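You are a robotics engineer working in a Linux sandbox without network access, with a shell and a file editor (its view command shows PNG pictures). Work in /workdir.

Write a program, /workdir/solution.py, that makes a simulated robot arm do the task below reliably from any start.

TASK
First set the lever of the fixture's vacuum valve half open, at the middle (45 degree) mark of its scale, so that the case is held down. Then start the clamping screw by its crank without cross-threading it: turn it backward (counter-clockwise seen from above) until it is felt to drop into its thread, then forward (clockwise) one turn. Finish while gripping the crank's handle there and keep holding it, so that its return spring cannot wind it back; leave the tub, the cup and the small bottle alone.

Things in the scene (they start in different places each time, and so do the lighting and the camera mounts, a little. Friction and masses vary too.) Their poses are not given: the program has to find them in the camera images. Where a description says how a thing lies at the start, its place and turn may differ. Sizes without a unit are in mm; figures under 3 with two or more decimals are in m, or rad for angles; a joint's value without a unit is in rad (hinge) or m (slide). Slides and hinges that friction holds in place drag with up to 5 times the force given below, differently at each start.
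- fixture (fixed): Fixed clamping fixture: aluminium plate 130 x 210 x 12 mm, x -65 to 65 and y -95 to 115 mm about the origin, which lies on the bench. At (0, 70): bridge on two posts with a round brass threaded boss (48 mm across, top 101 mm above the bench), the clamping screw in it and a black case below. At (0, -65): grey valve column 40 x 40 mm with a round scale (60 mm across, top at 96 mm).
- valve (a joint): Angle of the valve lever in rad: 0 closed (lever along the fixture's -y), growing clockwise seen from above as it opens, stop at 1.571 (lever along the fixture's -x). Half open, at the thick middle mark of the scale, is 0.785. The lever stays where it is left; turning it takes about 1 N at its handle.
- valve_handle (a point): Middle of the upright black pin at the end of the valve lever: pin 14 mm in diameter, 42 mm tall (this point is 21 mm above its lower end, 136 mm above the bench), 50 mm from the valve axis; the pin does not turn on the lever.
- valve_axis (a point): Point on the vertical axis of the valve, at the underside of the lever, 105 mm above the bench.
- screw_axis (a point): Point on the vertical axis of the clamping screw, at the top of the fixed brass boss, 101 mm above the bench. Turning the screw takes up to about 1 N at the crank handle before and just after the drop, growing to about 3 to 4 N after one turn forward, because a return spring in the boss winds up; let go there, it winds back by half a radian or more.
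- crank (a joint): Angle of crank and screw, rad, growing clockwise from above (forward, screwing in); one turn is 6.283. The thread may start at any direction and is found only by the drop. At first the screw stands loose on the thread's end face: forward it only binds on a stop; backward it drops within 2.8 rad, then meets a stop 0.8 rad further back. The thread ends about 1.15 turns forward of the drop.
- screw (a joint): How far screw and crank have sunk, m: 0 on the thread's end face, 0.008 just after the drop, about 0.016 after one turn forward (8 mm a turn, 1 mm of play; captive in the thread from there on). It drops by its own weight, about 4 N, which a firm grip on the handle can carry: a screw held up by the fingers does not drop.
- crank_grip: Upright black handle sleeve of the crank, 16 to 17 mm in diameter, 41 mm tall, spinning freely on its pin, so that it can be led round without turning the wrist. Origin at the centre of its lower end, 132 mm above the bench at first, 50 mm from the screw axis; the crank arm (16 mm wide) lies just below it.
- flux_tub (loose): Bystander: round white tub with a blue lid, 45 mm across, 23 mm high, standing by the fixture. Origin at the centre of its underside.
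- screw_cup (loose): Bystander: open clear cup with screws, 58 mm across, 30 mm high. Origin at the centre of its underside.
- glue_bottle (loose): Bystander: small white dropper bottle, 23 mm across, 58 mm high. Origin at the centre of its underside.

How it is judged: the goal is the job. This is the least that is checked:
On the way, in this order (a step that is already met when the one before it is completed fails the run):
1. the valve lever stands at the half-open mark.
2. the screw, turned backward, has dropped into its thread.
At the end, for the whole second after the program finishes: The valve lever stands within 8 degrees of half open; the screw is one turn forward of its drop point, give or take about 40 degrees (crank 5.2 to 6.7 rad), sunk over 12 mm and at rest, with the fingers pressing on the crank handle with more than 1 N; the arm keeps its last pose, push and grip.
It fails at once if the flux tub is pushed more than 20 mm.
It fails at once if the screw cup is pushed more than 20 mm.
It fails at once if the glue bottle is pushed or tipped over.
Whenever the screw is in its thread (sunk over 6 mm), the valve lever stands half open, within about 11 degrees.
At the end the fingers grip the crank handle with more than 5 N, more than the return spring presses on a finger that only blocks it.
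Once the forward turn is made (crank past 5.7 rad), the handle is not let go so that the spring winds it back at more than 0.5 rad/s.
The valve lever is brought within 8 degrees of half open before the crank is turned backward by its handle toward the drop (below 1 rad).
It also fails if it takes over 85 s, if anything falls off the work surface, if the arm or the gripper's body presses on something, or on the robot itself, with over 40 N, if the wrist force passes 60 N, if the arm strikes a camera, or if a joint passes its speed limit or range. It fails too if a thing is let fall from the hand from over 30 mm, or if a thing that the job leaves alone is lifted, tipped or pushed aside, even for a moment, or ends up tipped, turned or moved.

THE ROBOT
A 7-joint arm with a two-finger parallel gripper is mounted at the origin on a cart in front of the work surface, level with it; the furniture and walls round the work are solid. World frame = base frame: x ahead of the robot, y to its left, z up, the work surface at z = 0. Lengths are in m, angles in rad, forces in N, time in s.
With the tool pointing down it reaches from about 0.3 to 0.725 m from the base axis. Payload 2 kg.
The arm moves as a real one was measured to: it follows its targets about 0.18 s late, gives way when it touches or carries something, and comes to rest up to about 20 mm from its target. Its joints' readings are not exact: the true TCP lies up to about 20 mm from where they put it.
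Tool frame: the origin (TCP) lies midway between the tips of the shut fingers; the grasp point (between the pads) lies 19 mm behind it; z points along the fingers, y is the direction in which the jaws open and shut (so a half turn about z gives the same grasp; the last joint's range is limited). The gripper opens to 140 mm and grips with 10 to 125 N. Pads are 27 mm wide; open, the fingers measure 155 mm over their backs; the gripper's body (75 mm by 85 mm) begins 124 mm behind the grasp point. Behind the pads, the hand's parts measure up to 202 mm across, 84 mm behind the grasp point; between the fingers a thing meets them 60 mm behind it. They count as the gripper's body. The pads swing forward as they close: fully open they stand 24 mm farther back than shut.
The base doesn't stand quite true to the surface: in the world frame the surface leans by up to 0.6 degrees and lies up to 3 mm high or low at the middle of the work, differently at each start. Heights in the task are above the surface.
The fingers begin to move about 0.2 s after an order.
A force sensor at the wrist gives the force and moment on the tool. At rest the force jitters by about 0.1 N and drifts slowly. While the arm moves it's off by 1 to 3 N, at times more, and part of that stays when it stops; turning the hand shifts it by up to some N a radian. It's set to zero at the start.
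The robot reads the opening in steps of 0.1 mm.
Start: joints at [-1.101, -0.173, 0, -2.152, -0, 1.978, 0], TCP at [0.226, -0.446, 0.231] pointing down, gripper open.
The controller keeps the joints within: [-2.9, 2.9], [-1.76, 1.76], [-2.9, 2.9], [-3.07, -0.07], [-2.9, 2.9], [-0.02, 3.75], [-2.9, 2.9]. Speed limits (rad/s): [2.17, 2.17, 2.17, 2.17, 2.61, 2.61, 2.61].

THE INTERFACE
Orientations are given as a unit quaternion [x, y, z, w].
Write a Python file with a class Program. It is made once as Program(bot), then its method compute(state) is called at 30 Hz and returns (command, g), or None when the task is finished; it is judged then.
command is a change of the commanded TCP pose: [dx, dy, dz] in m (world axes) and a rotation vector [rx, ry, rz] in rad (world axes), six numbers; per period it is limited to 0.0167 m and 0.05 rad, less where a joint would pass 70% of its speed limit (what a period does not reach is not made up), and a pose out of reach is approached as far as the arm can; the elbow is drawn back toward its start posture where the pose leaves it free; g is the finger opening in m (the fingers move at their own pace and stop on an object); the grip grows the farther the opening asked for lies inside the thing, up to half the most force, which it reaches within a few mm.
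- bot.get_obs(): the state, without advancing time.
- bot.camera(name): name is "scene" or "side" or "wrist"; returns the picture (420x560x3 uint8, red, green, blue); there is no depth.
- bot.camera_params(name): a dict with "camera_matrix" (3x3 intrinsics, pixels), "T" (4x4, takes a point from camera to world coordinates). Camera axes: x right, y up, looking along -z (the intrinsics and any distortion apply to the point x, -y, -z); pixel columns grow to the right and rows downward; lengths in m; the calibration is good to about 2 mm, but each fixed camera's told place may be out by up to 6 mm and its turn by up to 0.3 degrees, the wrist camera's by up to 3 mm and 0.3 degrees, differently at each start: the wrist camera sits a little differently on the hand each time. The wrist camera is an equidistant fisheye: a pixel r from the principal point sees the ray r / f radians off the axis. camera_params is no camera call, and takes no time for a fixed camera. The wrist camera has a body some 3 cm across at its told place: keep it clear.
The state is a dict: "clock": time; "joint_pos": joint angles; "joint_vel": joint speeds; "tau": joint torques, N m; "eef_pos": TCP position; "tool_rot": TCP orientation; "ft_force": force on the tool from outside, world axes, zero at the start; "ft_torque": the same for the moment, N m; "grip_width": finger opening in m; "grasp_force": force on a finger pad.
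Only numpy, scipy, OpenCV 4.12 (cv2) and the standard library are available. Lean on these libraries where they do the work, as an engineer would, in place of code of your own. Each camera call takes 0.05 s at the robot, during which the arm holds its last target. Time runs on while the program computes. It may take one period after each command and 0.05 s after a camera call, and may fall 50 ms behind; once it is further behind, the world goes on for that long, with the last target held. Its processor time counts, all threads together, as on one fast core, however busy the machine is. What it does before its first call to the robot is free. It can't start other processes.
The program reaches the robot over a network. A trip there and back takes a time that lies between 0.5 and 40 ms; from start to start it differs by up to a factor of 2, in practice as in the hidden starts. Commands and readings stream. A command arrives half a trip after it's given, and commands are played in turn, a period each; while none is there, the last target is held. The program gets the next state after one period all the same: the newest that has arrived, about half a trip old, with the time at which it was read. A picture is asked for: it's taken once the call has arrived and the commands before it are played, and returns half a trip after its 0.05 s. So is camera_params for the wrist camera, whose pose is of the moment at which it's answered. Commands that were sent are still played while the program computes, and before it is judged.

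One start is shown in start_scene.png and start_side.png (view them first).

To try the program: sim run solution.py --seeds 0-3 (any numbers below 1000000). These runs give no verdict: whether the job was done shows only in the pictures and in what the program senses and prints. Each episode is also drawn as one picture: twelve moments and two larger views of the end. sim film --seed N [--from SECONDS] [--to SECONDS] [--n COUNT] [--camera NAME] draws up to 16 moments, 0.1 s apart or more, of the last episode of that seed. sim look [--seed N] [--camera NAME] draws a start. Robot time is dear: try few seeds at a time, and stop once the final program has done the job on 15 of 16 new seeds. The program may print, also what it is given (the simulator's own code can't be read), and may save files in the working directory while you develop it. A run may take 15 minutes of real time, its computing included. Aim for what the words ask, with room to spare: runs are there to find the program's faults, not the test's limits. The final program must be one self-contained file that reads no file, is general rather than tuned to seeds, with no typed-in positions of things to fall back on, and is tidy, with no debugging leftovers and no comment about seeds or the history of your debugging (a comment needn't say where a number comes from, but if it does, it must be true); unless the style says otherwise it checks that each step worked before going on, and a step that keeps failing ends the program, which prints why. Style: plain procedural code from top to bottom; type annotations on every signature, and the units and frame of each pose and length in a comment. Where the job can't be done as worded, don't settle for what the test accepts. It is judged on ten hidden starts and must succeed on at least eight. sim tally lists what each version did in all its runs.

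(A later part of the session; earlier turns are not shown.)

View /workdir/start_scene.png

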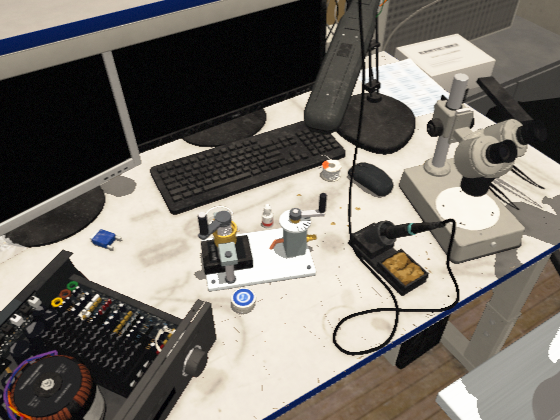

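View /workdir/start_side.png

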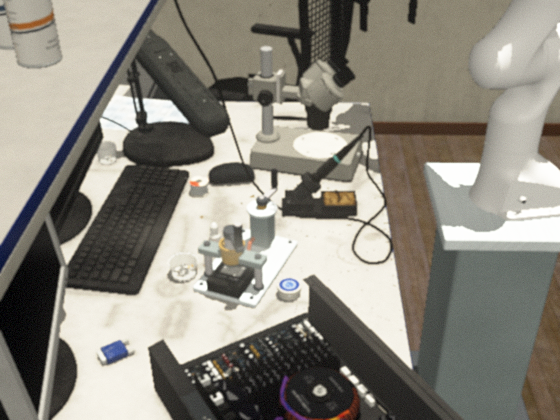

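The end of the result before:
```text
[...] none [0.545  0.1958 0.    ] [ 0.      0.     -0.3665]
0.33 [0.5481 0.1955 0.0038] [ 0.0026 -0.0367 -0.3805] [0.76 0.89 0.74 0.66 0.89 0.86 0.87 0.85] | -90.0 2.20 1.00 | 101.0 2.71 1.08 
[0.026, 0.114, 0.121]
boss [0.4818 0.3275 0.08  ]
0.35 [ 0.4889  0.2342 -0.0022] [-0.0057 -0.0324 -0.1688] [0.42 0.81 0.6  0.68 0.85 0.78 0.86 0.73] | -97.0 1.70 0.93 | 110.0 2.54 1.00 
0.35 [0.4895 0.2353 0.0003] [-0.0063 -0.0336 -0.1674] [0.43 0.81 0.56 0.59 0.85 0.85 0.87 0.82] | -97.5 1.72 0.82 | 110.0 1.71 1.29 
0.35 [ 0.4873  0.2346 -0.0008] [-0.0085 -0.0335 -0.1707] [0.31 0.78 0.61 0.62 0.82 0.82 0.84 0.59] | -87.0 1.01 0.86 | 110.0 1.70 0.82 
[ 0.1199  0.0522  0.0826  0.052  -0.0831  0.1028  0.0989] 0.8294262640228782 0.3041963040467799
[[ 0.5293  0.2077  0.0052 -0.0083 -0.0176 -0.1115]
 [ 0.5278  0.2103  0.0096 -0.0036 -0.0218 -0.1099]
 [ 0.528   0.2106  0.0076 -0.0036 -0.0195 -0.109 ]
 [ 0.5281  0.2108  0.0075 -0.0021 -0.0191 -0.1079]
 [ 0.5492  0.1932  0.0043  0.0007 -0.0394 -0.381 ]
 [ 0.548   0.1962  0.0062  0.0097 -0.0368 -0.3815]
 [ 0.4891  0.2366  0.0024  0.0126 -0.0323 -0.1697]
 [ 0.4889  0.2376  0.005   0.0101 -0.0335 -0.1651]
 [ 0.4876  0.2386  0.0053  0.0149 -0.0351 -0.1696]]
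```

```bash
cd /workdir; python3 - <<'E'
s=open('vis.py').read()
s=s.replace('0.054, 0.070, 0.088','0.052, 0.070, 0.083').replace('0.053,','0.052,').replace('[0.0, 0.070, BOSS_TOP, BOSS_RADIUS, 1]','[0.0, 0.070, BOSS_RIM, BOSS_RADIUS, 1]').replace('BOSS_TOP','BOSS_RIM').replace('0.101, 0.080','0.099, 0.080')
s=s.replace('from collections.abc import Generator','from collections import deque\nfrom collections.abc import Generator')
s=s.replace('''UP = np.array([0.0, 0.0, 1.0])
''','''UP = np.array([0.0, 0.0, 1.0])

# The arm and how it is used.
PERIOD = 1 / 30  # s
LAG = 7  # periods by which the measured pose trails the commanded one
OPEN, AJAR = 0.140, 0.056  # finger openings (m): for looking, and for coming down over a handle
TRAVEL_HEIGHT = 0.37  # of the TCP (m, world), clear of everything that stands on the bench
LOOK_HEIGHT = 0.21  # of the TCP (m, fixture), clear of both handles
TIP_CLEARANCE = 0.012  # of the fingertips above a handle's lower end (m)
PRESS = 3.0  # N downward on the gripped crank, so that the grip cannot hold the screw up
FORCE_LIMIT = 25.0  # N at which a turn counts as jammed
TRIES = 3
''')
s=s.replace('for _ in range(3):','for _ in range(TRIES):')
s=s.replace('''class Failure(''','''@dataclass
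class Arm:
    """What is known of the arm and what it has been asked to do. Poses are of the TCP, in the world."""
    bot: Any
    state: dict[str, Any]
    sent: Pose  # the sum of all commands
    goals: deque[Pose]  # where it was to be in the last LAG periods, the newest last
    opening: float = OPEN  # m
    lead: Array = field(default_factory=lambda: np.zeros(3))  # added to the goal against drag (m)
    twist: Array = field(default_factory=lambda: np.zeros(3))  # the same for orientation (rad)
    tare: Array = field(default_factory=lambda: np.zeros(3))  # force reading when free (N)


class Failure(''')
s+='''

def take_view(bot: Any) -> View:
    """A picture from the wrist camera; the arm must be at rest."""
    picture = bot.camera("wrist")
    params = bot.camera_params("wrist")
    grey = cv2.cvtColor(picture, cv2.COLOR_RGB2GRAY).astype(np.float32)
    brass = brass_mask(picture).astype(np.float32) / 255
    return View(np.log(cv2.GaussianBlur(grey, (0, 0), 0.5) + 10), cv2.GaussianBlur(brass, (0, 0), 1.0),
                params["camera_matrix"], params["T"])


def find_handle(view: View, fixture: Pose, handle: Handle) -> float | None:
    """A handle's bearing (rad); None if no bearing stands out."""
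    bearings = np.arange(*handle.travel, np.radians(0.5))
    scores = handle_scores(view, fixture, handle, bearings)
    best = bearings[scores.argmax()]
    rival = scores[np.abs(wrap(bearings - best)) > 0.15].max()
    print(handle.name, np.degrees(best).round(1), scores.max().round(2), rival.round(2), fixture.pos.round(4), fixture.rot.as_euler("xyz").round(3))  #DBG
    return float(best) if scores.max() > max(1.1, 1.2 * rival) else None


# ---------------------------------------------------------------- moving

def pointing_down(frame: Rotation, yaw: float) -> Rotation:
    """Tool orientation (world) that points down a frame's z, its x at a yaw (rad) from the frame's x."""
    return frame * Rotation.from_euler("xz", [np.pi, yaw])


def force(arm: Arm) -> Array:
    """Force on the tool from outside (N, world)."""
    return arm.state["ft_force"] - arm.tare


def command(arm: Arm, goal: Pose) -> Command:
    """One period's command toward a goal (world), with the lead that overcomes the arm's drag."""
    error = (arm.goals[0].rot * Rotation.from_quat(arm.state["tool_rot"]).inv()).as_rotvec()
    arm.twist = np.clip(arm.twist + 1.5 * PERIOD * error, -0.05, 0.05)
    arm.goals.append(goal)
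    shift = goal.pos + arm.lead - arm.sent.pos
    turn = (Rotation.from_rotvec(arm.twist) * goal.rot * arm.sent.rot.inv()).as_rotvec()
    shift /= max(1.0, np.linalg.norm(shift) / 0.016)
    turn /= max(1.0, np.linalg.norm(turn) / 0.045)
    arm.sent = Pose(arm.sent.pos + shift, Rotation.from_rotvec(turn) * arm.sent.rot)
    return np.append(shift, turn), arm.opening


def track(arm: Arm, goal: Pose) -> Command:
    """One period of free motion toward a goal (world): the lead grows with the position error."""
    error = np.clip(arm.goals[0].pos - arm.state["eef_pos"], -0.008, 0.008)
    arm.lead = np.clip(arm.lead + 2.5 * PERIOD * error, -0.025, 0.025)
    return command(arm, goal)


def hold(arm: Arm, seconds: float) -> Steps:
    """Leave the target as it is; gives the mean force reading (N, world)."""
    readings = []
    for _ in range(round(seconds / PERIOD)):
        arm.goals.append(arm.goals[-1])
        yield np.zeros(6), arm.opening
        readings.append(arm.state["ft_force"])
    return np.mean(readings, axis=0)


def move(arm: Arm, goal: Pose, speed: float, touch: float = np.inf) -> Steps:
    """Go straight to a goal (world) at a mean speed (m/s); False if an upward force of touch (N) stops it."""
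    start = arm.goals[-1]
    shift, turn = goal.pos - start.pos, (goal.rot * start.rot.inv()).as_rotvec()
    seconds = max(np.linalg.norm(shift) / speed, np.linalg.norm(turn) / 0.7, 0.5)
    for phase in np.linspace(0, np.pi, round(seconds / PERIOD) + 1)[1:]:
        share = (1 - np.cos(phase)) / 2
        yield track(arm, Pose(start.pos + share * shift, Rotation.from_rotvec(share * turn) * start.rot))
        if force(arm)[2] > touch:
            return False
    return True


def settle(arm: Arm, tolerance: float) -> Steps:
    """Wait until the TCP stays within a tolerance (m) of its goal."""
    errors = []
    for _ in range(round(2.5 / PERIOD)):
        yield track(arm, arm.goals[-1])
        errors.append(np.linalg.norm(arm.goals[-1].pos - arm.state["eef_pos"]))
        if len(errors) >= LAG and max(errors[-4:]) < tolerance:
            return
    if errors[-1] > 4 * tolerance:
        raise Failure(f"the arm stays {1000 * errors[-1]:.0f} mm from where it was sent")


# ---------------------------------------------------------------- the job

def find_fixture(arm: Arm) -> Steps:
    """Travel over the clutter to the fixture; gives its pose (world)."""
    boss = spot_boss(arm.bot)
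    start, down = arm.goals[-1], pointing_down(Rotation.identity(), 0.0)
    above = np.array([boss[0] + 0.03, boss[1] - 0.04, TRAVEL_HEIGHT])  # m, world; fingers out of the view
    yield from move(arm, Pose(np.array([*start.pos[:2], TRAVEL_HEIGHT]), start.rot), 0.16)
    yield from move(arm, Pose(above, down), 0.26)
    for attempt in range(TRIES):
        yield from move(arm, Pose(above + [0.012 * attempt, 0.02 * attempt, -0.12], down), 0.14)
        yield from settle(arm, 0.006)
        yield from hold(arm, 0.3)
        view = take_view(arm.bot)
        fixture = fit_fixture(view, guess_fixture(view, boss))
        if fixture is not None:
            return fixture
    raise Failure("the wrist camera does not recognise the fixture")


def look(arm: Arm, fixture: Pose, handle: Handle) -> Steps:
    """Look down on a handle's axis; gives the fixture's pose (world) and the handle's bearing (rad).

    The pose is measured anew from close by, where the joint readings err as they will in the grasp.
    """
    for offset in ((0.02, -0.02), (0.02, 0.01), (0.0, -0.04)):  # m, fixture
        place = to_world(fixture, handle.axis + [*offset, LOOK_HEIGHT])
        yield from move(arm, Pose(place, pointing_down(fixture.rot, 0.0)), 0.12)
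        yield from settle(arm, 0.005)
        yield from hold(arm, 0.4)
        view = take_view(arm.bot)
        seen = fit_fixture(view, fixture)
        bearing = None if seen is None else find_handle(view, seen, handle)
        if bearing is not None:
            return seen, bearing
    raise Failure(f"the wrist camera cannot make out the {handle.name}")


def let_go(arm: Arm, fixture: Pose) -> Steps:
    """Open the fingers and rise clear of the handles."""
    arm.opening = AJAR
    yield from hold(arm, 0.6)
    here = arm.goals[-1]
    above = to_world(fixture, np.array([*to_frame(fixture, here.pos)[:2], LOOK_HEIGHT]))
    yield from move(arm, Pose(above, here.rot), 0.1)
    yield from settle(arm, 0.01)
    arm.opening = OPEN


def grasp(arm: Arm, fixture: Pose, handle: Handle, bearing: float, yaw: float) -> Steps:
    """Grip a handle at its bearing from above, the tool at a yaw (rad, fixture); False if it missed."""
    rot = pointing_down(fixture.rot, yaw)
    spot = handle.axis + THROW * heading(bearing)  # m, fixture
    arm.opening = AJAR
    yield from move(arm, Pose(to_world(fixture, spot + (handle.top + 0.02) * UP), rot), 0.09)
    yield from settle(arm, 0.003)
    arm.tare = yield from hold(arm, 0.2)
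    low = to_world(fixture, spot + (handle.bottom + TIP_CLEARANCE) * UP)
    if (yield from move(arm, Pose(low, rot), 0.04, touch=6.0)):
        yield from settle(arm, 0.0015)
        arm.tare = yield from hold(arm, 0.3)
        for arm.opening in np.linspace(0.03, 2 * handle.radius - handle.squeeze, 15):
            yield from hold(arm, PERIOD)
        yield from hold(arm, 0.6)
        print("grasp", arm.state["clock"], arm.state["grip_width"], arm.state["grasp_force"], force(arm).round(1), (arm.state["eef_pos"] - low).round(4))  #DBG
        if gripping(arm, handle):
            return True
    print(f"missed the {handle.name}")
    yield from let_go(arm, fixture)
    return False


def gripping(arm: Arm, handle: Handle) -> bool:
    """Whether the fingers press on something as thick as the handle."""
    return abs(arm.state["grip_width"] - 2 * handle.radius) < 0.004 and arm.state["grasp_force"] > 5.0


def swing(arm: Arm, centre: Array, step: float, press: float, with_wrist: bool = False) -> Command:
    """One period of leading a gripped handle a step (rad, counter-clockwise) round a centre (m, world).

    Only the motion along the circle is servoed. The arm gives way to the radial force and
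    bears down with press (N), so that it follows the true circle and the screw's height.
    """
    if np.linalg.norm(force(arm)) > FORCE_LIMIT:
        raise Failure("the handle jams")
    here, goal = arm.state["eef_pos"], arm.goals[-1]
    radial = heading(direction(centre, here))
    tangent = np.cross(UP, radial)
    turn = Rotation.from_rotvec(step * UP)
    catch_up = 2.0 * tangent * (tangent @ (arm.goals[0].pos - here))  # m/s
    give_way = 0.002 * (radial * (radial @ force(arm)) + UP * (force(arm)[2] - press))  # m/s
    arm.lead = turn.apply(arm.lead) + PERIOD * (catch_up + give_way)
    return command(arm, Pose(centre + turn.apply(goal.pos - centre), turn * goal.rot if with_wrist else goal.rot))


def turn_handle(arm: Arm, handle: Handle, centre: Array, angle: float, speed: float) -> Steps:
    """Lead a gripped handle through an angle (rad, counter-clockwise) round a centre (m, world) at a speed (rad/s)."""
    count = round(abs(angle) / speed / PERIOD) + 20
    steps = np.minimum(np.minimum(np.arange(count) + 1, count - np.arange(count)), 20)
    for step in np.append(angle * steps / steps.sum(), np.zeros(20)):
        yield swing(arm, centre, step, 0.0, with_wrist=not handle.spins)
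        if not gripping(arm, handle):
            return False
    return True


def set_valve(arm: Arm, fixture: Pose) -> Steps:
    """Turn the lever until it is seen at the middle mark; gives the fixture's pose (world) as last seen."""
    for attempt in range(TRIES + 1):
        fixture, bearing = yield from look(arm, fixture, VALVE)
        if abs(HALF_OPEN - bearing) < np.radians(4.0):
            print(f"valve seen {np.degrees(CLOSED - bearing):.1f} degrees open")
            return fixture
        # The jaws shut along the lever, so that shutting them does not turn it.
        if attempt < TRIES and (yield from grasp(arm, fixture, VALVE, bearing, bearing - CLOSED)):
            centre = arm.state["eef_pos"] - THROW * fixture.rot.apply(heading(bearing))
            yield from turn_handle(arm, VALVE, centre, HALF_OPEN - bearing - shortfall(arm, centre), 0.4)
            yield from let_go(arm, fixture)
    raise Failure(f"the valve stays at {np.degrees(CLOSED - bearing):.0f} degrees instead of 45")


def shortfall(arm: Arm, centre: Array) -> float:
    """The angle (rad, counter-clockwise) round a centre (m, world) from the TCP to its goal."""
    return wrap(direction(centre, arm.goals[-1].pos) - direction(centre, arm.state["eef_pos"]))


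def grasp_crank(arm: Arm, fixture: Pose) -> Steps:
    """Grip the crank's handle; gives the centre (m, world) of the circle it runs on."""
    for _ in range(TRIES):
        fixture, bearing = yield from look(arm, fixture, CRANK)
        if (yield from grasp(arm, fixture, CRANK, bearing, 0.0)):
            return to_world(fixture, SCREW_AXIS + (CRANK.bottom + TIP_CLEARANCE) * UP)
    raise Failure("the fingers keep missing the crank handle")


def find_thread(arm: Arm, centre: Array) -> Steps:
    """Crank backward round a centre (m, world) until the screw drops; gives the TCP (m, world) as it began to."""
    speed, window = 0.3, round(1.2 / PERIOD)  # rad/s; periods within which a fall counts as the drop
    for _ in range(round(1.0 / PERIOD)):
        yield swing(arm, centre, 0.0, PRESS)
    path = deque(maxlen=window)
    for _ in range(round(3.4 / speed / PERIOD)):
        yield swing(arm, centre, speed * PERIOD, PRESS)
        if not gripping(arm, CRANK):
            raise Failure("the crank handle slipped from the fingers")
        path.append(arm.state["eef_pos"])
        if path[0][2] - path[-1][2] > PITCH / 2:
            for _ in range(round(1.0 / PERIOD)):
                yield swing(arm, centre, 0.0, PRESS)
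            print(f"screw felt to drop {1000 * (path[0][2] - arm.state['eef_pos'][2]):.1f} mm")
            return [point for point in path if point[2] > path[0][2] - 0.001][-1]
    raise Failure("the screw did not drop into its thread")


def screw_in(arm: Arm, centre: Array, drop: Array) -> Steps:
    """Crank round a centre to one turn forward of the drop (both m, world), and hold it there."""
    height = arm.state["eef_pos"][2]
    overrun = wrap(direction(centre, arm.goals[-1].pos) - direction(centre, drop))
    yield from turn_handle(arm, CRANK, centre, -2 * np.pi - overrun, 0.55)
    yield from hold(arm, 1.0)
    if not gripping(arm, CRANK):
        raise Failure("the crank handle slipped from the fingers")
    sunk = height - arm.state["eef_pos"][2]
    short = wrap(direction(centre, arm.state["eef_pos"]) - direction(centre, drop))
    outcome = f"{360 - np.degrees(short):.0f} degrees forward of the drop, {1000 * sunk:.1f} mm deeper"
    if sunk < PITCH / 2 or abs(short) > np.radians(20):
        raise Failure(f"the screw has not run in as it should: {outcome}")
    print(f"holding the crank {outcome}")


def do_job(arm: Arm) -> Steps:
    """The whole job, step by step."""
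    try:
        fixture = yield from find_fixture(arm)
        fixture = yield from set_valve(arm, fixture)
        centre = yield from grasp_crank(arm, fixture)
        drop = yield from find_thread(arm, centre)
        yield from screw_in(arm, centre, drop)
    except Failure as failure:
        print(f"stopped: {failure}")


class Program:
    """Hands the job's commands to the robot, one a period."""

    def __init__(self, bot: Any) -> None:
        state = bot.get_obs()
        start = Pose(np.array(state["eef_pos"]), Rotation.from_quat(state["tool_rot"]))  # TCP, world
        self.arm = Arm(bot, state, start, deque([start], maxlen=LAG))
        self.job = do_job(self.arm)

    def compute(self, state: dict[str, Any]) -> Command | None:
        self.arm.state = state
        return next(self.job, None)
'''
s=s.replace('''def to_world(''','''def direction(centre: Array, point: Array) -> float:
    """The angle (rad, counter-clockwise from the world's x) at which a point lies from a centre (m, world)."""
    return float(np.arctan2(point[1] - centre[1], point[0] - centre[0]))


def to_world(''')
s=s.replace('''0 if it has none
''','''0 if it has none
    travel: tuple[float, float]  # bearings between which it is looked for (rad)
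    spins: bool  # whether it turns freely on its arm
    squeeze: float  # how much narrower than the handle the fingers are asked to be
''')
a=s.index('VALVE = Handle');b=s.index('@dataclass(frozen=True)\nclass Pose')
s=s[:a]+'''VALVE = Handle("valve pin", VALVE_AXIS, bottom=0.115, top=0.157, radius=0.007, arm_width=0.012,
               cap_radius=0.0, travel=(CLOSED - 1.7, CLOSED + 0.1), spins=False, squeeze=0.002)
CRANK = Handle("crank handle", SCREW_AXIS, bottom=0.132, top=0.173, radius=0.0085, arm_width=0.016,
               cap_radius=0.007, travel=(-np.pi, np.pi), spins=True, squeeze=0.006)


'''+s[b:]
open('solution.py','w').write(s)
E
cat > tail.txt <<'E'

import pickle,time
_P=Program
class _Bot:
    def __init__(s,b): s.b=b;s.pics=[];s.par=[]
    def get_obs(s): return s.b.get_obs()
    def camera(s,n): s.pics.append((n,s.b.camera(n)));return s.pics[-1][1]
    def camera_params(s,n): s.par.append((n,s.b.camera_params(n)));return s.par[-1][1]
class Program(_P):
    def __init__(s,bot): s.b=_Bot(bot);s.log=[];_P.__init__(s,s.b)
    def compute(s,st):
        c=_P.compute(s,st);a=s.arm;g=s.job;names=[]
        while g is not None: names.append(g.__name__);g=g.gi_yieldfrom
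        s.log.append((st,a.goals[-1].pos,a.lead.copy(),a.tare,'/'.join(names[1:]),a.goals[-1].rot.as_quat()))
        if c is None:
            f='data/r_%d.pkl'%(time.time()*1000%1e10);pickle.dump((s.log,s.b.pics,s.b.par),open(f,'wb'));print(f)
        return c
E
cat > lg.py <<'E'
from g import *
import sys
log=pickle.load(open(sys.argv[1],'rb'))[0];k=int(sys.argv[2]);a,b=map(float,sys.argv[3:5])
f=lambda v,p='%6.1f':' '.join(p%x for x in v)
for st,g,l,t,n,q in log[::k]:
  if a<=st['clock']<=b: print('%5.2f'%st['clock'],f(st['eef_pos']*1e3),'|e',f((st['eef_pos']-g)*1e3,'%5.1f'),'|l',f(l*1e3,'%5.1f'),'|F',f(st['ft_force']-t,'%5.1f'),'|r',f((R.from_quat(st['tool_rot'])*R.from_quat(q).inv()).as_rotvec()*57.3,'%4.1f'),'| %.1f %.0f'%(st['grip_width']*1e3,st['grasp_force']),n[-22:])
E
cat solution.py tail.txt > dev.py; sim run dev.py --seeds 1; python3 lg.py $(ls data/r_*|tail -1) 8 5 90
```

```text
seed 1: ran (51.04 s, 0.3 s of it while the program computed)
  peaks (forces smoothed over 0.04 s; joint_speed as a share of its limit): {'wrist_N': 5.95, 'joint_speed': 0.42}
  printed:
    [0.007, 0.103, 0.141]
    valve pin -105.4 1.89 0.9 [0.527  0.2071 0.0044] [-0.017 -0.013 -0.106]
    grasp 14.7667 0.012834 21.40301674604416 [-0.9  0.3 -0.9] [0.0017 0.0016 0.0006]
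    valve pin -134.4 1.79 0.57 [0.5272 0.2067 0.0045] [-0.018 -0.013 -0.105]
    valve seen 44.4 degrees open
    crank handle -102.5 2.18 1.03 [0.5281 0.2093 0.006 ] [-0.008 -0.018 -0.11 ]
    grasp 29.0917 0.013524 61.108106836816205 [0.2 0.8 0.8] [ 0.0007  0.0021 -0.0006]
    screw felt to drop 7.7 mm
    holding the crank 361 degrees forward of the drop, 7.9 mm deeper
    data/r_9217554438.pkl
seed 1 drawn, picture: /workdir/pics/film_5_1.png
1 run
 5.20  542.4  249.0  246.0 |e  -4.5  -4.4  -4.0 |l  -7.8  -3.4   5.6 |F  -0.0   0.5   0.0 |r -0.8  0.8 -0.9 | 139.9 0 find_fixture/settle
 5.47  542.0  249.1  254.9 |e  -4.9  -4.3   4.9 |l  -4.4  -0.2   4.3 |F  -0.2   0.3   0.5 |r -0.6 -0.1 -0.9 | 139.9 0 find_fixture/settle
 5.73  543.5  250.3  253.9 |e  -3.4  -3.1   3.9 |l  -1.8   2.1   1.3 |F  -0.1   0.7   0.0 |r -0.5 -0.3 -0.6 | 139.9 0 find_fixture/settle
 6.00  544.2  250.9  252.6 |e  -2.8  -2.5   2.6 |l  -1.0   2.9   0.4 |F  -0.5   0.2   0.2 |r -0.3 -0.4 -0.4 | 139.9 0 find_fixture/hold
 6.51  544.3  251.4  251.7 |e  -2.2   2.6   2.9 |l  -0.1   3.6  -0.2 |F  -0.1   0.5   0.0 |r -0.3 -0.3 -0.1 | 139.9 0 set_valve/look/move
 6.78  546.5  246.4  248.8 |e   2.9  30.8   8.4 |l   1.0   4.6  -1.1 |F  -0.5   1.5   0.2 |r -0.1  0.1  1.3 | 139.9 0 set_valve/look/move
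 7.04  551.3  214.8  233.8 |e  11.9  47.2   5.7 |l  -2.3   2.4   0.7 |F   1.1   1.6  -0.6 |r  0.0  0.7  2.2 | 139.9 0 set_valve/look/move
 7.31  545.9  163.4  223.8 |e   9.6  32.1   5.0 |l  -7.5  -0.1   3.8 |F  -0.4  -0.7  -0.0 |r -0.0  0.8  1.7 | 139.9 0 set_valve/look/move
 7.58  534.7  125.6  220.4 |e  -0.9   1.6   3.4 |l  -9.2   0.9   3.5 |F  -0.3  -0.7  -0.0 |r -0.0  0.4  0.2 | 139.9 0 set_valve/look/settle
 7.84  529.2  120.9  218.9 |e  -6.5  -3.2   1.9 |l  -5.9   3.0   1.9 |F  -0.1   0.7   0.4 |r  0.0  0.0 -0.1 | 139.9 0 set_valve/look/settle
 8.11  530.1  121.8  218.4 |e  -5.5  -2.2   1.4 |l  -1.9   4.9   1.0 |F   0.4   0.4   0.3 |r  0.1 -0.2  0.0 | 139.9 0 set_valve/look/settle
 8.38  530.6  123.6  218.6 |e  -5.0  -0.5   1.6 |l   1.6   5.7  -0.1 |F   0.1   0.3   0.5 |r  0.1 -0.3  0.2 | 139.9 0 set_valve/look/settle
 8.64  531.3  124.3  216.8 |e  -4.4   0.2  -0.2 |l   4.0   5.7  -0.7 |F  -0.1   0.5   0.2 |r  0.1 -0.3  0.2 | 139.9 0 set_valve/look/hold
 8.91  531.8  123.9  214.5 |e  -3.9  -0.2  -2.5 |l   4.0   5.7  -0.7 |F  -0.1   0.4  -0.1 |r  0.1 -0.2  0.2 | 139.9 0 set_valve/look/hold
 9.33  531.8  124.0  214.4 |e   5.1   6.1   5.9 |l   5.9   5.8   0.7 |F  -0.0   0.6   0.2 |r  0.2 -0.2  4.0 | 139.9 0 set_valve/grasp/move
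 9.60  529.9  117.9  208.2 |e  25.9  15.8  21.2 |l   5.8   5.5   0.7 |F   0.2   1.3   1.3 |r  0.3 -0.1  9.5 | 88.5 0 set_valve/grasp/move
 9.87  513.7  106.4  181.9 |e  13.9   7.3  -1.1 |l   0.5   2.4   0.9 |F   0.7   0.1  -0.6 |r  0.3  0.7  3.1 | 56.0 0 set_valve/grasp/settle
10.13  502.2  101.7  179.7 |e   2.3   2.5  -3.4 |l  -3.3  -0.2   4.0 |F   0.6   0.2   0.1 |r  0.3  0.6  0.7 | 56.0 0 set_valve/grasp/settle
10.40  498.0  100.0  185.4 |e  -1.9   0.8   2.3 |l  -3.5  -0.8   4.4 |F   0.3   0.3   0.1 |r  0.4  0.1  0.1 | 56.0 0 set_valve/grasp/hold
10.67  496.8   99.3  185.5 |e  -3.1   0.3   5.6 |l  -2.0  -1.0   3.1 |F   0.0   0.3  -0.2 |r  0.4  0.0 -0.0 | 56.0 0 set_valve/grasp/move
10.93  497.0   99.2  181.9 |e  -3.0   0.4  14.5 |l  -0.1  -1.1   1.4 |F   0.1   0.2   0.2 |r  0.4 -0.2 -0.1 | 56.0 0 set_valve/grasp/move
11.20  496.6   99.1  169.9 |e  -3.6   0.6  19.2 |l   2.1  -1.2  -1.4 |F  -0.5   0.1   0.5 |r  0.5 -0.4 -0.1 | 56.0 0 set_valve/grasp/move
11.47  498.2   99.4  149.8 |e  -2.1   1.0  12.5 |l   3.9  -1.6  -3.3 |F   0.4  -0.2  -0.7 |r  0.5 -0.2 -0.2 | 56.0 0 set_valve/grasp/move
11.73  500.1   98.7  134.1 |e  -0.2   0.5   1.1 |l   4.5  -2.1  -2.7 |F   0.1  -0.3  -0.7 |r  0.3  0.1 -0.1 | 56.0 0 set_valve/grasp/settle
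12.00  500.7   98.1  130.7 |e   0.3  -0.2  -2.4 |l   4.4  -2.1  -1.1 |F   0.2  -0.3  -0.4 |r  0.2  0.2 -0.1 | 56.0 0 set_valve/grasp/settle
12.27  500.8   97.6  130.7 |e   0.4  -0.6  -2.3 |l   4.1  -1.8   0.4 |F  -0.1  -0.1  -0.3 |r  0.1  0.1 -0.1 | 56.0 0 set_valve/grasp/settle
12.53  500.9   97.4  130.7 |e   0.5  -0.8  -2.3 |l   3.8  -1.3   2.0 |F  -0.2  -0.1  -0.1 |r  0.0  0.1 -0.1 | 56.0 0 set_valve/grasp/settle
12.80  500.9   97.3  130.7 |e   0.5  -1.0  -2.3 |l   3.5  -0.7   3.5 |F  -0.2   0.0   0.1 |r  0.0  0.1 -0.1 | 56.0 0 set_valve/grasp/settle
13.07  500.9   97.7  130.9 |e   0.5  -0.6  -2.2 |l   3.1  -0.1   5.1 |F  -0.1  -0.1   0.0 |r  0.0  0.1 -0.1 | 56.0 0 set_valve/grasp/settle
13.33  501.3   98.5  132.3 |e   0.9   0.2  -0.8 |l   2.7  -0.1   6.1 |F   0.0   0.2  -0.1 |r  0.0 -0.1 -0.0 | 56.0 0 set_valve/grasp/settle
13.60  501.7   98.8  133.4 |e   1.3   0.6   0.3 |l   2.7  -0.1   6.1 |F  -0.0   0.0  -0.1 |r  0.0 -0.2  0.0 | 56.0 0 set_valve/grasp/hold
13.87  501.7   98.9  133.5 |e   1.3   0.6   0.4 |l   2.7  -0.1   6.1 |F   0.2   0.2  -0.2 |r  0.0 -0.2  0.0 | 56.0 0 set_valve/grasp/hold
14.13  501.7   99.0  133.5 |e   1.3   0.7   0.4 |l   2.7  -0.1   6.1 |F  -0.0   0.2  -0.2 |r  0.0 -0.2  0.0 | 21.4 0 set_valve/grasp/hold
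14.40  502.0   99.9  133.7 |e   1.6   1.6   0.6 |l   2.7  -0.1   6.1 |F  -1.1  -0.5  -0.5 |r -0.0 -0.3  0.1 | 12.8 21 set_valve/grasp/hold
14.67  502.0   99.8  133.7 |e   1.7   1.6   0.6 |l   2.7  -0.1   6.1 |F  -0.9   0.2  -0.9 |r -0.0 -0.3  0.1 | 12.8 21 set_valve/grasp/hold
14.93  502.0   99.8  133.7 |e   2.3   1.3   0.6 |l   2.3   0.0   5.7 |F  -1.0   0.3  -0.8 |r -0.0 -0.3  0.8 | 12.8 21 set_valve/turn_handle
15.20  502.0   99.8  133.7 |e   4.9   0.1   0.6 |l   1.5  -0.2   5.4 |F  -1.6  -1.0  -0.5 |r -0.0 -0.3  2.9 | 12.8 21 set_valve/turn_handle
15.47  500.0  100.5  133.7 |e   7.2  -1.7   0.6 |l  -0.3  -0.7   6.2 |F  -3.1  -1.2   1.3 |r -0.0 -0.3  5.2 | 12.8 22 set_valve/turn_handle
15.73  495.3  102.4  133.7 |e   6.9  -2.8   0.6 |l  -2.1  -0.8   6.5 |F  -2.7   0.0   0.2 |r  0.0 -0.4  5.6 | 12.8 22 set_valve/turn_handle
16.00  490.3  105.2  133.7 |e   6.0  -3.7   0.6 |l  -3.9  -0.7   6.7 |F  -1.9  -1.5   0.7 |r  0.0 -0.4  5.5 | 12.8 22 set_valve/turn_handle
16.27  485.6  108.4  133.7 |e   4.4  -3.5   0.7 |l  -5.5  -0.4   6.7 |F  -1.8  -0.1  -0.2 |r -0.0 -0.3  4.1 | 12.8 22 set_valve/turn_handle
16.53  482.5  111.0  133.7 |e   2.5  -2.4   0.7 |l  -6.9  -0.2   6.6 |F  -1.8  -0.7  -0.5 |r -0.1 -0.4  1.9 | 12.8 22 set_valve/turn_handle
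16.80  481.1  112.4  133.7 |e   1.2  -1.2   0.7 |l  -8.2  -0.0   6.5 |F  -1.2  -1.0  -0.3 |r -0.1 -0.4  0.1 | 12.8 22 set_valve/turn_handle
17.07  480.8  112.6  133.7 |e   1.0  -1.0   0.7 |l  -9.2   0.1   6.3 |F  -1.0  -1.0  -0.4 |r -0.1 -0.4 -0.2 | 12.8 22 set_valve/turn_handle
17.33  480.7  112.7  133.7 |e   0.8  -0.9   0.7 |l -10.1   0.2   6.1 |F  -0.7  -1.1  -0.5 |r -0.1 -0.4 -0.2 | 12.8 22 set_valve/let_go/hold
17.60  480.3  112.9  133.6 |e   0.5  -0.8   0.6 |l -10.1   0.2   6.1 |F  -0.2  -0.3  -0.2 |r -0.1 -0.3 -0.2 | 22.8 0 set_valve/let_go/hold
17.87  479.4  114.6  133.5 |e  -0.5   1.0   0.4 |l -10.1   0.2   6.1 |F   0.1   0.2  -0.0 |r -0.1 -0.2 -0.1 | 56.0 0 set_valve/let_go/hold
18.13  479.1  114.7  133.6 |e  -0.6   0.9 -14.4 |l  -9.7  -0.5   5.8 |F   0.1   0.2  -0.3 |r -0.1 -0.2 -0.1 | 56.0 0 set_valve/let_go/move
18.40  474.7  113.2  146.3 |e  -4.5  -1.4 -40.7 |l  -7.7  -0.6   7.6 |F   0.5  -0.6  -1.5 |r -0.3  0.2 -0.2 | 56.0 0 set_valve/let_go/move
18.67  476.2  112.8  190.3 |e  -2.7  -2.3 -24.0 |l  -4.9   0.4  10.7 |F   0.4  -0.6   0.1 |r -0.4 -0.1 -0.3 | 56.0 0 set_valve/let_go/move
18.93  479.3  113.7  221.1 |e   0.4  -1.4   5.6 |l  -4.2   1.6   8.6 |F  -0.1  -0.6   1.1 |r -0.3 -0.7 -0.3 | 56.0 0 et_valve/let_go/settle
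19.20  479.1  113.9  221.8 |e  -5.9  -2.1   6.2 |l  -4.5   2.4   4.2 |F  -0.2  -0.6  -0.0 |r -0.3 -0.7 -5.0 | 56.0 0 set_valve/look/move
19.47  479.7  115.2  217.4 |e -23.5  -3.8   1.7 |l  -2.4   3.0   1.6 |F  -1.0  -0.5  -0.1 |r -0.3 -0.2 -13.6 | 115.9 0 set_valve/look/move
19.73  497.4  117.0  216.3 |e -26.2  -5.3   0.4 |l   3.0   4.2   1.1 |F  -0.6  -0.8  -0.2 |r -0.1 -0.0 -15.1 | 139.9 0 set_valve/look/move
20.00  523.6  120.6  215.2 |e -11.4  -3.5  -0.8 |l   6.4   5.9   1.1 |F  -0.2  -0.1  -0.2 |r -0.1 -0.1 -8.6 | 139.9 0 set_valve/look/move
20.27  540.2  124.9  213.1 |e   4.7   0.7  -2.9 |l   5.1   6.2   2.4 |F   1.0   0.6  -0.7 |r -0.1 -0.1 -1.0 | 139.9 0 set_valve/look/settle
20.53  542.8  126.2  213.7 |e   7.3   1.9  -2.3 |l   0.7   5.2   4.2 |F   0.0   0.1  -0.1 |r -0.1 -0.2  0.3 | 139.9 0 set_valve/look/settle
20.80  542.5  126.1  213.6 |e   6.9   1.9  -2.4 |l  -4.1   3.9   5.8 |F   0.0  -0.4  -0.2 |r -0.1 -0.1  0.4 | 139.9 0 set_valve/look/settle
21.07  540.6  125.8  214.8 |e   5.0   1.6  -1.2 |l  -8.1   2.8   7.1 |F  -0.0  -0.2  -0.2 |r -0.1  0.0  0.4 | 139.9 0 set_valve/look/settle
21.33  538.9  125.6  218.3 |e   3.4   1.3   2.3 |l  -9.6   2.3   7.2 |F   0.0   0.3  -0.3 |r -0.0  0.0  0.3 | 139.9 0 set_valve/look/hold
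21.60  538.6  125.5  219.4 |e   3.0   1.3   3.4 |l  -9.6   2.3   7.2 |F  -0.2   0.1  -0.2 |r -0.0  0.0  0.3 | 139.9 0 set_valve/look/hold
21.96  538.2  125.8  219.0 |e   0.7 -16.0   3.3 |l -11.5   1.4   5.0 |F  -0.2  -0.2  -0.4 |r  0.0  0.1  0.3 | 139.9 0 grasp_crank/look/move
22.23  534.0  141.6  218.7 |e  -8.2 -43.5   3.7 |l -11.4   2.8   3.1 |F   1.1  -1.0  -0.1 |r  0.3  0.2  1.2 | 139.9 0 grasp_crank/look/move
22.49  528.1  188.4  217.2 |e -19.1 -43.3   2.9 |l  -6.3   5.9   1.4 |F  -1.0  -1.1   0.9 |r  0.5  0.1  1.3 | 139.9 0 grasp_crank/look/move
22.76  537.8  240.6  213.8 |e -12.2 -16.6  -0.0 |l  -0.9   5.1   0.6 |F  -0.1   0.5   0.8 |r  1.1 -0.3  0.9 | 139.9 0 grasp_crank/look/move
23.02  547.3  263.8  209.8 |e  -2.8   5.5  -4.0 |l   3.0   1.5   2.4 |F  -0.0   0.9  -0.5 |r  1.2  0.2  0.4 | 139.9 0 rasp_crank/look/settle
23.29  552.6  262.5  211.8 |e   2.4   4.2  -2.0 |l   2.5  -2.1   4.7 |F   0.2   0.2   0.1 |r  0.8  0.3  0.2 | 139.9 0 rasp_crank/look/settle
23.56  553.9  259.3  213.7 |e   3.8   1.0  -0.1 |l   1.8  -2.9   4.9 |F  -0.1   0.4  -0.4 |r  0.5  0.3  0.0 | 139.9 0 grasp_crank/look/hold
23.82  553.9  258.9  213.6 |e   4.1   0.9  -0.1 |l   1.5  -3.0   5.0 |F   0.3   0.2  -0.3 |r  0.4  0.3  0.0 | 139.9 0 grasp_crank/grasp/move
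24.26  553.8  258.5  213.4 |e  25.8  16.5   9.5 |l  -1.2  -3.4   5.1 |F   0.7   0.6   0.3 |r  0.0  0.5  0.1 | 130.1 0 grasp_crank/grasp/move
24.52  533.0  242.7  202.9 |e  16.6   9.2   4.2 |l  -6.3  -5.4   4.8 |F   1.0   0.1  -1.6 |r -1.0  2.0 -0.2 | 63.5 0 asp_crank/grasp/settle
24.79  514.2  230.7  200.7 |e  -2.2  -2.7   2.1 |l  -8.5  -5.5   3.9 |F   0.0   0.0  -0.7 |r -1.0  1.5 -0.4 | 56.0 0 asp_crank/grasp/settle
25.06  510.0  229.5  200.9 |e  -6.4  -4.0   2.3 |l  -4.9  -2.9   2.2 |F  -0.2   0.1  -0.3 |r -0.6  0.6 -0.4 | 56.0 0 asp_crank/grasp/settle
25.32  511.9  230.6  199.3 |e  -4.5  -2.9   0.7 |l  -1.3  -0.7   1.4 |F   0.2   0.2  -0.0 |r -0.4  0.1 -0.3 | 56.0 0 asp_crank/grasp/settle
25.59  513.5  231.3  199.8 |e  -2.8  -2.1   1.1 |l   1.0   0.9   0.8 |F  -0.1   0.2  -0.3 |r -0.3 -0.1 -0.3 | 56.0 0 asp_crank/grasp/settle
25.86  514.2  231.7  200.0 |e  -2.1  -1.8   1.3 |l   2.6   2.1  -0.0 |F   0.1   0.3  -0.3 |r -0.2 -0.3 -0.3 | 56.0 0 asp_crank/grasp/settle
26.12  514.6  231.9  199.5 |e  -1.7  -1.5   0.8 |l   3.3   2.7  -0.5 |F   0.0   0.2  -0.4 |r -0.2 -0.3 -0.3 | 56.0 0 grasp_crank/grasp/hold
26.39  514.8  232.0  198.4 |e  -1.6  -1.4   2.8 |l   4.1   3.4  -0.5 |F  -0.2  -0.0  -0.1 |r -0.2 -0.2 -0.3 | 56.0 0 grasp_crank/grasp/move
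26.66  516.3  232.7  195.6 |e  -0.3  -0.6  12.3 |l   4.7   4.2  -0.6 |F  -0.2  -0.1   0.6 |r -0.2 -0.3 -0.3 | 56.0 0 grasp_crank/grasp/move
26.93  519.4  234.1  183.4 |e   2.5   1.0  16.4 |l   3.6   4.1  -2.0 |F  -0.1   0.2   1.2 |r -0.2 -0.2 -0.3 | 56.0 0 grasp_crank/grasp/move
27.19  519.2  233.9  164.3 |e   2.1   0.9  10.5 |l   1.8   3.5  -2.3 |F  -0.2   0.2  -0.2 |r -0.2 -0.1 -0.3 | 56.0 0 grasp_crank/grasp/move
27.46  517.6  233.0  151.3 |e   0.4   0.0   1.6 |l   1.0   3.2  -1.4 |F  -0.6   0.1  -0.6 |r -0.2  0.0 -0.3 | 56.0 0 asp_crank/grasp/settle
27.73  517.0  232.6  148.7 |e  -0.2  -0.4  -0.9 |l   1.1   3.4  -0.8 |F  -0.2   0.1   0.2 |r -0.2  0.0 -0.3 | 56.0 0 grasp_crank/grasp/hold
27.99  517.2  232.6  148.8 |e   0.0  -0.4  -0.8 |l   1.1   3.4  -0.8 |F   0.1   0.1  -0.1 |r -0.2  0.0 -0.2 | 56.0 0 grasp_crank/grasp/hold
28.26  517.2  232.6  148.8 |e   0.0  -0.4  -0.8 |l   1.1   3.4  -0.8 |F  -0.0   0.0  -0.1 |r -0.2  0.0 -0.2 | 46.1 0 grasp_crank/grasp/hold
28.52  517.7  234.2  149.0 |e   0.5   1.2  -0.6 |l   1.1   3.4  -0.8 |F   0.8   2.0  -1.4 |r -0.1 -0.1 -0.2 | 18.4 1 grasp_crank/grasp/hold
28.79  517.9  235.1  149.1 |e   0.7   2.1  -0.6 |l   1.1   3.4  -0.8 |F   0.2   0.8   0.9 |r -0.0 -0.2 -0.1 | 13.5 61 grasp_crank/grasp/hold
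29.06  517.9  235.1  149.1 |e   0.7   2.1  -0.6 |l   1.1   3.4  -0.8 |F   0.1   0.8   0.7 |r -0.0 -0.2 -0.1 | 13.5 61 grasp_crank/grasp/hold
29.32  517.9  235.1  149.1 |e   0.7   2.1  -0.6 |l   1.2   3.8  -2.0 |F   0.1   0.7   0.7 |r -0.0 -0.2 -0.1 | 13.5 61 find_thread
29.59  517.9  235.1  149.1 |e   0.7   2.1  -0.6 |l   1.3   4.1  -3.2 |F   0.2   0.6   0.9 |r -0.0 -0.2 -0.1 | 13.5 61 find_thread
29.86  517.9  235.1  149.1 |e   0.7   2.2  -0.6 |l   1.4   4.5  -4.3 |F   0.2   0.7   1.0 |r -0.0 -0.2 -0.1 | 13.5 61 find_thread
30.12  517.9  235.1  149.1 |e  -0.2   2.5  -0.6 |l   1.4   4.8  -5.4 |F   0.2   0.6   1.0 |r -0.0 -0.2 -0.0 | 13.5 61 find_thread
30.39  518.0  235.0  148.9 |e  -4.0   3.4  -0.7 |l   1.4   5.2  -6.2 |F  -0.2   1.2   1.9 |r  0.0 -0.2  0.0 | 13.5 61 find_thread
30.66  518.4  234.7  148.7 |e  -7.5   3.8  -0.9 |l   2.8   5.4  -6.5 |F  -0.6   1.6   2.7 |r  0.2 -0.1  0.0 | 13.5 61 find_thread
30.93  521.8  233.9  148.8 |e  -8.1   3.5  -0.9 |l   5.4   5.2  -6.4 |F  -1.1   0.5   3.2 |r  0.2 -0.2  0.0 | 13.5 61 find_thread
31.19  529.4  233.1  148.3 |e  -4.5   2.8  -1.4 |l   6.6   5.4  -6.3 |F  -1.5   0.2   4.2 |r  0.3 -0.4 -0.0 | 13.5 61 find_thread
31.46  536.6  233.3  148.7 |e  -1.3   2.8  -0.9 |l   5.6   5.7  -5.5 |F  -1.1  -0.7   4.1 |r  0.3 -0.6 -0.1 | 13.5 61 find_thread
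31.73  541.4  234.1  148.7 |e  -0.4   3.0  -0.9 |l   3.5   5.4  -4.9 |F  -1.7  -1.0   4.4 |r  0.4 -0.8 -0.1 | 13.5 61 find_thread
31.99  543.9  234.7  148.7 |e  -1.8   2.8  -0.9 |l   1.7   5.0  -4.5 |F  -1.3  -0.7   3.7 |r  0.3 -0.6 -0.0 | 13.5 61 find_thread
32.26  545.5  235.1  148.8 |e  -4.1   2.1  -0.8 |l   0.9   4.6  -4.2 |F  -1.7  -1.2   3.5 |r  0.1 -0.3 -0.0 | 13.5 61 find_thread
32.52  548.5  236.1  148.9 |e  -4.9   1.6  -0.8 |l   0.8   4.5  -4.0 |F  -1.5  -1.1   3.6 |r  0.1 -0.1 -0.0 | 13.5 61 find_thread
32.79  552.3  237.6  148.9 |e  -4.7   1.4  -0.8 |l   0.8   4.5  -3.8 |F  -1.4  -0.7   3.3 |r  0.0 -0.1  0.0 | 13.5 61 find_thread
33.06  556.2  239.3  148.8 |e  -4.2   1.0  -0.8 |l   0.2   4.7  -3.6 |F  -2.0   0.2   3.0 |r  0.0 -0.1 -0.0 | 13.5 61 find_thread
33.33  558.5  240.6  148.8 |e  -5.1   0.0  -0.8 |l  -0.5   5.4  -3.3 |F  -2.4  -0.2   3.8 |r -0.0  0.1  0.0 | 13.5 61 find_thread
33.59  561.3  242.5  148.9 |e  -5.4  -0.6  -0.7 |l  -0.9   6.3  -3.3 |F  -2.3   0.0   3.0 |r -0.1  0.1  0.1 | 13.5 61 find_thread
33.86  564.4  245.0  149.0 |e  -5.2  -0.9  -0.7 |l  -1.2   7.0  -3.3 |F  -1.6  -0.2   2.9 |r -0.0  0.1  0.2 | 13.5 61 find_thread
34.12  567.2  247.7  149.0 |e  -5.0  -1.2  -0.6 |l  -1.7   7.4  -3.3 |F  -1.6  -1.2   3.1 |r -0.0  0.0  0.3 | 13.5 61 find_thread
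34.39  569.8  250.5  149.0 |e  -4.8  -1.6  -0.6 |l  -2.2   7.8  -3.2 |F  -1.9  -0.9   2.9 |r -0.0  0.0  0.4 | 13.5 61 find_thread
34.66  572.8  254.8  148.2 |e  -3.9  -0.7  -1.4 |l  -3.0   7.7  -3.5 |F   0.2   0.3   1.8 |r  0.0 -0.1  0.7 | 13.5 61 find_thread
34.92  574.2  257.2  141.2 |e  -3.4  -0.1  -8.4 |l  -3.0   7.0  -5.7 |F  -0.3  -0.9   0.0 |r -0.2  0.3  0.8 | 13.5 61 find_thread
35.19  575.2  258.7  141.3 |e  -2.5   1.4  -8.3 |l  -3.2   7.0  -7.1 |F  -0.3  -0.0   0.1 |r -0.1  0.3  0.9 | 13.5 61 find_thread
35.46  575.2  258.7  141.3 |e  -2.5   1.4  -8.3 |l  -3.3   7.0  -8.5 |F  -0.2  -0.1   0.7 |r -0.1  0.3  0.7 | 13.5 61 find_thread
35.73  575.2  258.7  141.3 |e  -2.5   1.4  -8.4 |l  -3.3   7.0  -9.7 |F  -0.3  -0.3   0.9 |r -0.1  0.3  0.4 | 13.5 61 find_thread
35.99  575.2  258.7  141.2 |e  -2.1   2.2  -8.4 |l  -3.3   7.1  -9.4 |F  -0.3  -0.3   1.4 |r -0.1  0.3  0.2 | 13.5 61 screw_in/turn_handle
36.26  575.2  258.7  141.2 |e  -0.1   5.5  -8.4 |l  -2.9   7.1  -8.8 |F  -0.2  -0.1   1.3 |r -0.1  0.3  0.1 | 13.5 61 screw_in/turn_handle
36.52  575.2  258.6  141.2 |e   3.9  10.8  -8.4 |l  -3.0   5.9  -8.1 |F  -0.5   0.3   0.9 |r -0.1  0.2  0.1 | 13.5 61 screw_in/turn_handle
36.79  574.5  257.3  141.1 |e   8.4  14.7  -8.6 |l  -4.8   2.4  -7.3 |F   0.3   1.4   1.1 |r -0.1  0.3 -0.1 | 13.5 61 screw_in/turn_handle
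37.06  568.8  249.6  140.9 |e   8.5  11.4  -8.7 |l  -7.8  -0.7  -6.7 |F   0.0   1.0   0.7 |r -0.2  0.5 -0.5 | 13.5 61 screw_in/turn_handle
37.33  560.1  242.0  140.7 |e   6.1   7.3  -9.0 |l -10.1  -1.0  -6.6 |F   1.0   1.2   0.3 |r -0.1  0.4 -0.8 | 13.5 61 screw_in/turn_handle
37.59  551.2  237.3  140.5 |e   4.2   5.1  -9.1 |l -10.5   0.3  -6.5 |F   1.5   0.8   0.3 |r -0.1  0.3 -0.9 | 13.5 61 screw_in/turn_handle
37.86  544.3  234.7  140.4 |e   4.4   3.9  -9.3 |l  -9.8   2.5  -6.6 |F   1.0   1.3  -0.2 |r  0.0  0.2 -0.8 | 13.5 61 screw_in/turn_handle
38.12  538.0  233.6  140.2 |e   5.4   3.3  -9.5 |l  -8.9   4.4  -6.7 |F   1.1   0.6  -0.0 |r  0.0  0.2 -0.7 | 13.5 61 screw_in/turn_handle
38.39  531.9  233.4  140.1 |e   6.5   2.5  -9.6 |l  -8.0   5.5  -6.8 |F   1.8  -0.8   0.0 |r  0.1  0.2 -0.4 | 13.5 61 screw_in/turn_handle
38.66  525.0  234.0  139.9 |e   6.8   1.3  -9.7 |l  -7.2   6.5  -6.9 |F   1.6  -0.6   0.2 |r  0.0  0.2 -0.1 | 13.5 61 screw_in/turn_handle
38.92  518.1  235.5  139.8 |e   6.7   0.2  -9.9 |l  -6.3   7.1  -6.9 |F   1.2  -1.3  -0.4 |r  0.0  0.3  0.3 | 13.5 61 screw_in/turn_handle
39.19  511.6  238.0  139.7 |e   6.5  -1.0 -10.0 |l  -5.3   7.6  -6.8 |F   1.3  -1.2   0.1 |r  0.0  0.3  0.8 | 13.5 61 screw_in/turn_handle
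39.46  505.3  241.4  139.5 |e   5.8  -2.1 -10.2 |l  -4.3   7.8  -6.9 |F   0.8  -1.3  -0.0 |r  0.0  0.4  0.9 | 13.5 61 screw_in/turn_handle
39.73  499.3  246.0  139.4 |e   4.8  -2.9 -10.3 |l  -3.3   7.7  -6.8 |F   0.5  -1.8   0.0 |r  0.0  0.4  0.5 | 13.5 61 screw_in/turn_handle
39.99  493.9  251.4  139.2 |e   3.7  -3.5 -10.5 |l  -2.3   7.1  -6.7 |F   0.1  -2.7   0.0 |r  0.1  0.4  0.2 | 13.5 61 screw_in/turn_handle
40.26  489.9  256.8  139.1 |e   2.9  -4.7 -10.5 |l  -1.5   6.6  -6.7 |F  -0.0  -1.7   0.3 |r  0.0  0.3  0.1 | 13.5 61 screw_in/turn_handle
40.52  486.5  262.9  138.9 |e   1.7  -5.4 -10.7 |l  -0.9   6.2  -6.7 |F   0.0  -1.9  -0.6 |r -0.0  0.3  0.0 | 13.5 61 screw_in/turn_handle
40.79  483.9  269.3  139.0 |e   0.4  -6.3 -10.7 |l  -0.1   6.0  -7.2 |F   0.6  -1.2  -1.5 |r  0.0  0.1  0.0 | 13.5 61 screw_in/turn_handle
41.06  482.1  275.7  138.9 |e  -1.3  -7.2 -10.7 |l   1.2   6.1  -8.4 |F   1.3  -0.8  -2.4 |r  0.1 -0.2  0.0 | 13.5 61 screw_in/turn_handle
41.33  481.2  280.4  138.5 |e  -3.1  -9.8 -11.1 |l   2.9   6.9  -9.2 |F   1.4  -1.7  -0.5 |r  0.1 -0.4  0.0 | 13.5 61 screw_in/turn_handle
41.59  481.3  286.5  138.4 |e  -4.9 -10.7 -11.2 |l   4.5   8.9  -9.1 |F  -0.7  -2.4   0.2 |r  0.2 -0.5  0.0 | 13.5 61 screw_in/turn_handle
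41.86  483.0  297.3  138.0 |e  -6.1  -6.5 -11.6 |l   5.5  10.0  -8.7 |F  -3.2  -2.8   2.2 |r  0.3 -0.7  0.1 | 13.5 62 screw_in/turn_handle
42.12  486.7  307.0  137.9 |e  -6.4  -3.0 -11.7 |l   6.2   9.6  -8.1 |F  -2.8  -1.5   0.9 |r  0.4 -0.7  0.2 | 13.5 61 screw_in/turn_handle
42.39  490.9  313.9  137.9 |e  -6.9  -1.7 -11.8 |l   6.6   8.8  -7.7 |F  -2.8  -0.8  -0.0 |r  0.3 -0.4  0.2 | 13.5 61 screw_in/turn_handle
42.66  496.2  320.0  137.6 |e  -7.1  -0.3 -12.0 |l   6.9   8.1  -7.7 |F  -3.3  -0.4   0.2 |r  0.2 -0.2  0.2 | 13.5 61 screw_in/turn_handle
42.92  502.3  325.2  137.5 |e  -7.2   0.9 -12.2 |l   7.2   7.3  -7.8 |F  -2.7  -0.5  -0.5 |r  0.2 -0.2  0.1 | 13.5 61 screw_in/turn_handle
43.19  508.7  329.2  137.2 |e  -7.5   1.9 -12.5 |l   7.6   6.3  -7.9 |F  -2.5  -0.3  -0.3 |r  0.2 -0.1  0.1 | 13.5 61 screw_in/turn_handle
43.46  515.8  332.1  137.0 |e  -7.4   2.8 -12.6 |l   8.2   5.4  -8.2 |F  -2.8  -0.0  -0.6 |r  0.2 -0.1 -0.1 | 13.5 61 screw_in/turn_handle
43.73  523.2  333.9  136.8 |e  -7.2   3.7 -12.9 |l   8.8   4.2  -8.3 |F  -2.6  -0.5  -0.4 |r  0.1 -0.0 -0.3 | 13.5 61 screw_in/turn_handle
43.99  531.0  334.5  136.6 |e  -6.7   4.4 -13.1 |l   9.4   2.9  -8.4 |F  -2.6   0.0  -0.1 |r  0.1 -0.1 -0.6 | 13.5 61 screw_in/turn_handle
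44.26  538.5  334.0  136.4 |e  -6.4   5.1 -13.3 |l   9.9   1.4  -8.6 |F  -3.0   0.2  -0.6 |r -0.0 -0.1 -1.0 | 13.5 61 screw_in/turn_handle
44.52  545.9  332.4  136.1 |e  -6.0   5.7 -13.5 |l  10.3  -0.3  -8.9 |F  -2.5   0.2  -0.5 |r -0.1 -0.2 -1.1 | 13.5 61 screw_in/turn_handle
44.79  553.7  329.2  135.9 |e  -4.8   5.7 -13.7 |l  10.4  -2.0  -9.3 |F  -2.3   0.6  -0.5 |r -0.2 -0.2 -0.6 | 13.5 61 screw_in/turn_handle
45.06  561.3  324.5  135.7 |e  -3.2   5.1 -14.0 |l   9.7  -3.7  -9.7 |F  -2.4   0.9  -0.6 |r -0.2 -0.3 -0.3 | 13.5 61 screw_in/turn_handle
45.33  567.4  319.1  135.5 |e  -2.5   4.7 -14.1 |l   8.4  -4.7  -9.8 |F  -2.1   1.6  -0.7 |r -0.2 -0.3 -0.0 | 13.5 61 screw_in/turn_handle
45.59  572.0  313.5  135.2 |e  -2.4   4.7 -14.4 |l   6.9  -5.5 -10.0 |F  -2.0   1.2  -0.4 |r -0.2 -0.3  0.0 | 13.5 61 screw_in/turn_handle
45.86  575.5  307.8  135.1 |e  -2.6   5.3 -14.5 |l   5.4  -6.3 -10.3 |F  -2.2   1.8  -0.4 |r -0.1 -0.2  0.0 | 13.5 61 screw_in/turn_handle
46.12  578.5  301.2  134.8 |e  -2.3   5.6 -14.8 |l   3.8  -7.1 -10.8 |F  -2.1   2.5  -1.1 |r -0.0 -0.1  0.0 | 13.5 61 screw_in/turn_handle
46.39  580.6  295.1  134.6 |e  -2.0   6.6 -15.1 |l   1.9  -7.9 -11.2 |F  -3.2   2.5  -0.8 |r -0.0  0.1  0.0 | 13.5 61 screw_in/turn_handle
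46.66  581.9  290.0  134.2 |e  -1.4   8.7 -15.4 |l  -0.7  -9.2 -11.2 |F  -4.1   2.4   0.1 |r -0.0  0.3  0.0 | 13.5 61 screw_in/turn_handle
46.92  582.2  284.8  133.8 |e  -0.7  10.8 -15.8 |l  -3.6 -11.1 -10.5 |F  -3.2   3.4   0.9 |r -0.0  0.5  0.0 | 13.5 61 screw_in/turn_handle
47.19  581.1  274.6  133.8 |e  -0.4   7.8 -15.8 |l  -6.3 -12.0 -10.7 |F  -0.7   3.1  -1.4 |r -0.2  0.7 -0.1 | 13.5 61 screw_in/turn_handle
47.46  578.8  266.4  133.6 |e  -0.2   6.3 -16.0 |l  -8.5 -10.8 -11.0 |F   0.1   2.8  -0.4 |r -0.1  0.6 -0.1 | 13.5 61 screw_in/turn_handle
47.73  576.3  261.1  133.7 |e  -0.5   5.4 -16.0 |l  -9.6 -10.0 -11.6 |F   1.1   2.9  -0.9 |r  0.1  0.1 -0.1 | 13.5 61 screw_in/turn_handle
47.99  573.7  256.7  133.5 |e  -2.1   2.8 -16.1 |l -10.0  -9.7 -12.1 |F   1.9   2.4  -0.9 |r  0.1 -0.0 -0.2 | 13.5 61 screw_in/turn_handle
48.26  572.6  255.0  133.4 |e  -3.2   1.1 -16.2 |l  -9.6  -9.6 -12.5 |F   1.9   2.2  -0.7 |r  0.2 -0.1 -0.1 | 13.5 61 screw_in/turn_handle
48.52  572.5  254.9  133.4 |e  -3.3   1.0 -16.2 |l  -9.1  -9.3 -12.9 |F   2.2   2.2  -0.7 |r  0.2 -0.1 -0.1 | 13.5 61 screw_in/turn_handle
48.79  572.5  254.9  133.4 |e  -3.3   1.0 -16.2 |l  -8.8  -9.1 -13.1 |F   2.0   2.2  -0.7 |r  0.2 -0.1 -0.1 | 13.5 61 screw_in/hold
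49.06  572.5  254.9  133.4 |e  -3.3   1.0 -16.2 |l  -8.8  -9.1 -13.1 |F   2.0   2.2  -0.7 |r  0.2 -0.1 -0.1 | 13.5 61 screw_in/hold
49.33  572.5  254.9  133.4 |e  -3.3   1.0 -16.2 |l  -8.8  -9.1 -13.1 |F   2.0   2.3  -0.7 |r  0.2 -0.1 -0.1 | 13.5 61 screw_in/hold
49.59  572.5  254.9  133.4 |e  -3.3   1.0 -16.2 |l  -8.8  -9.1 -13.1 |F   2.0   2.2  -0.8 |r  0.2 -0.1 -0.1 | 13.5 61 screw_in/hold
```

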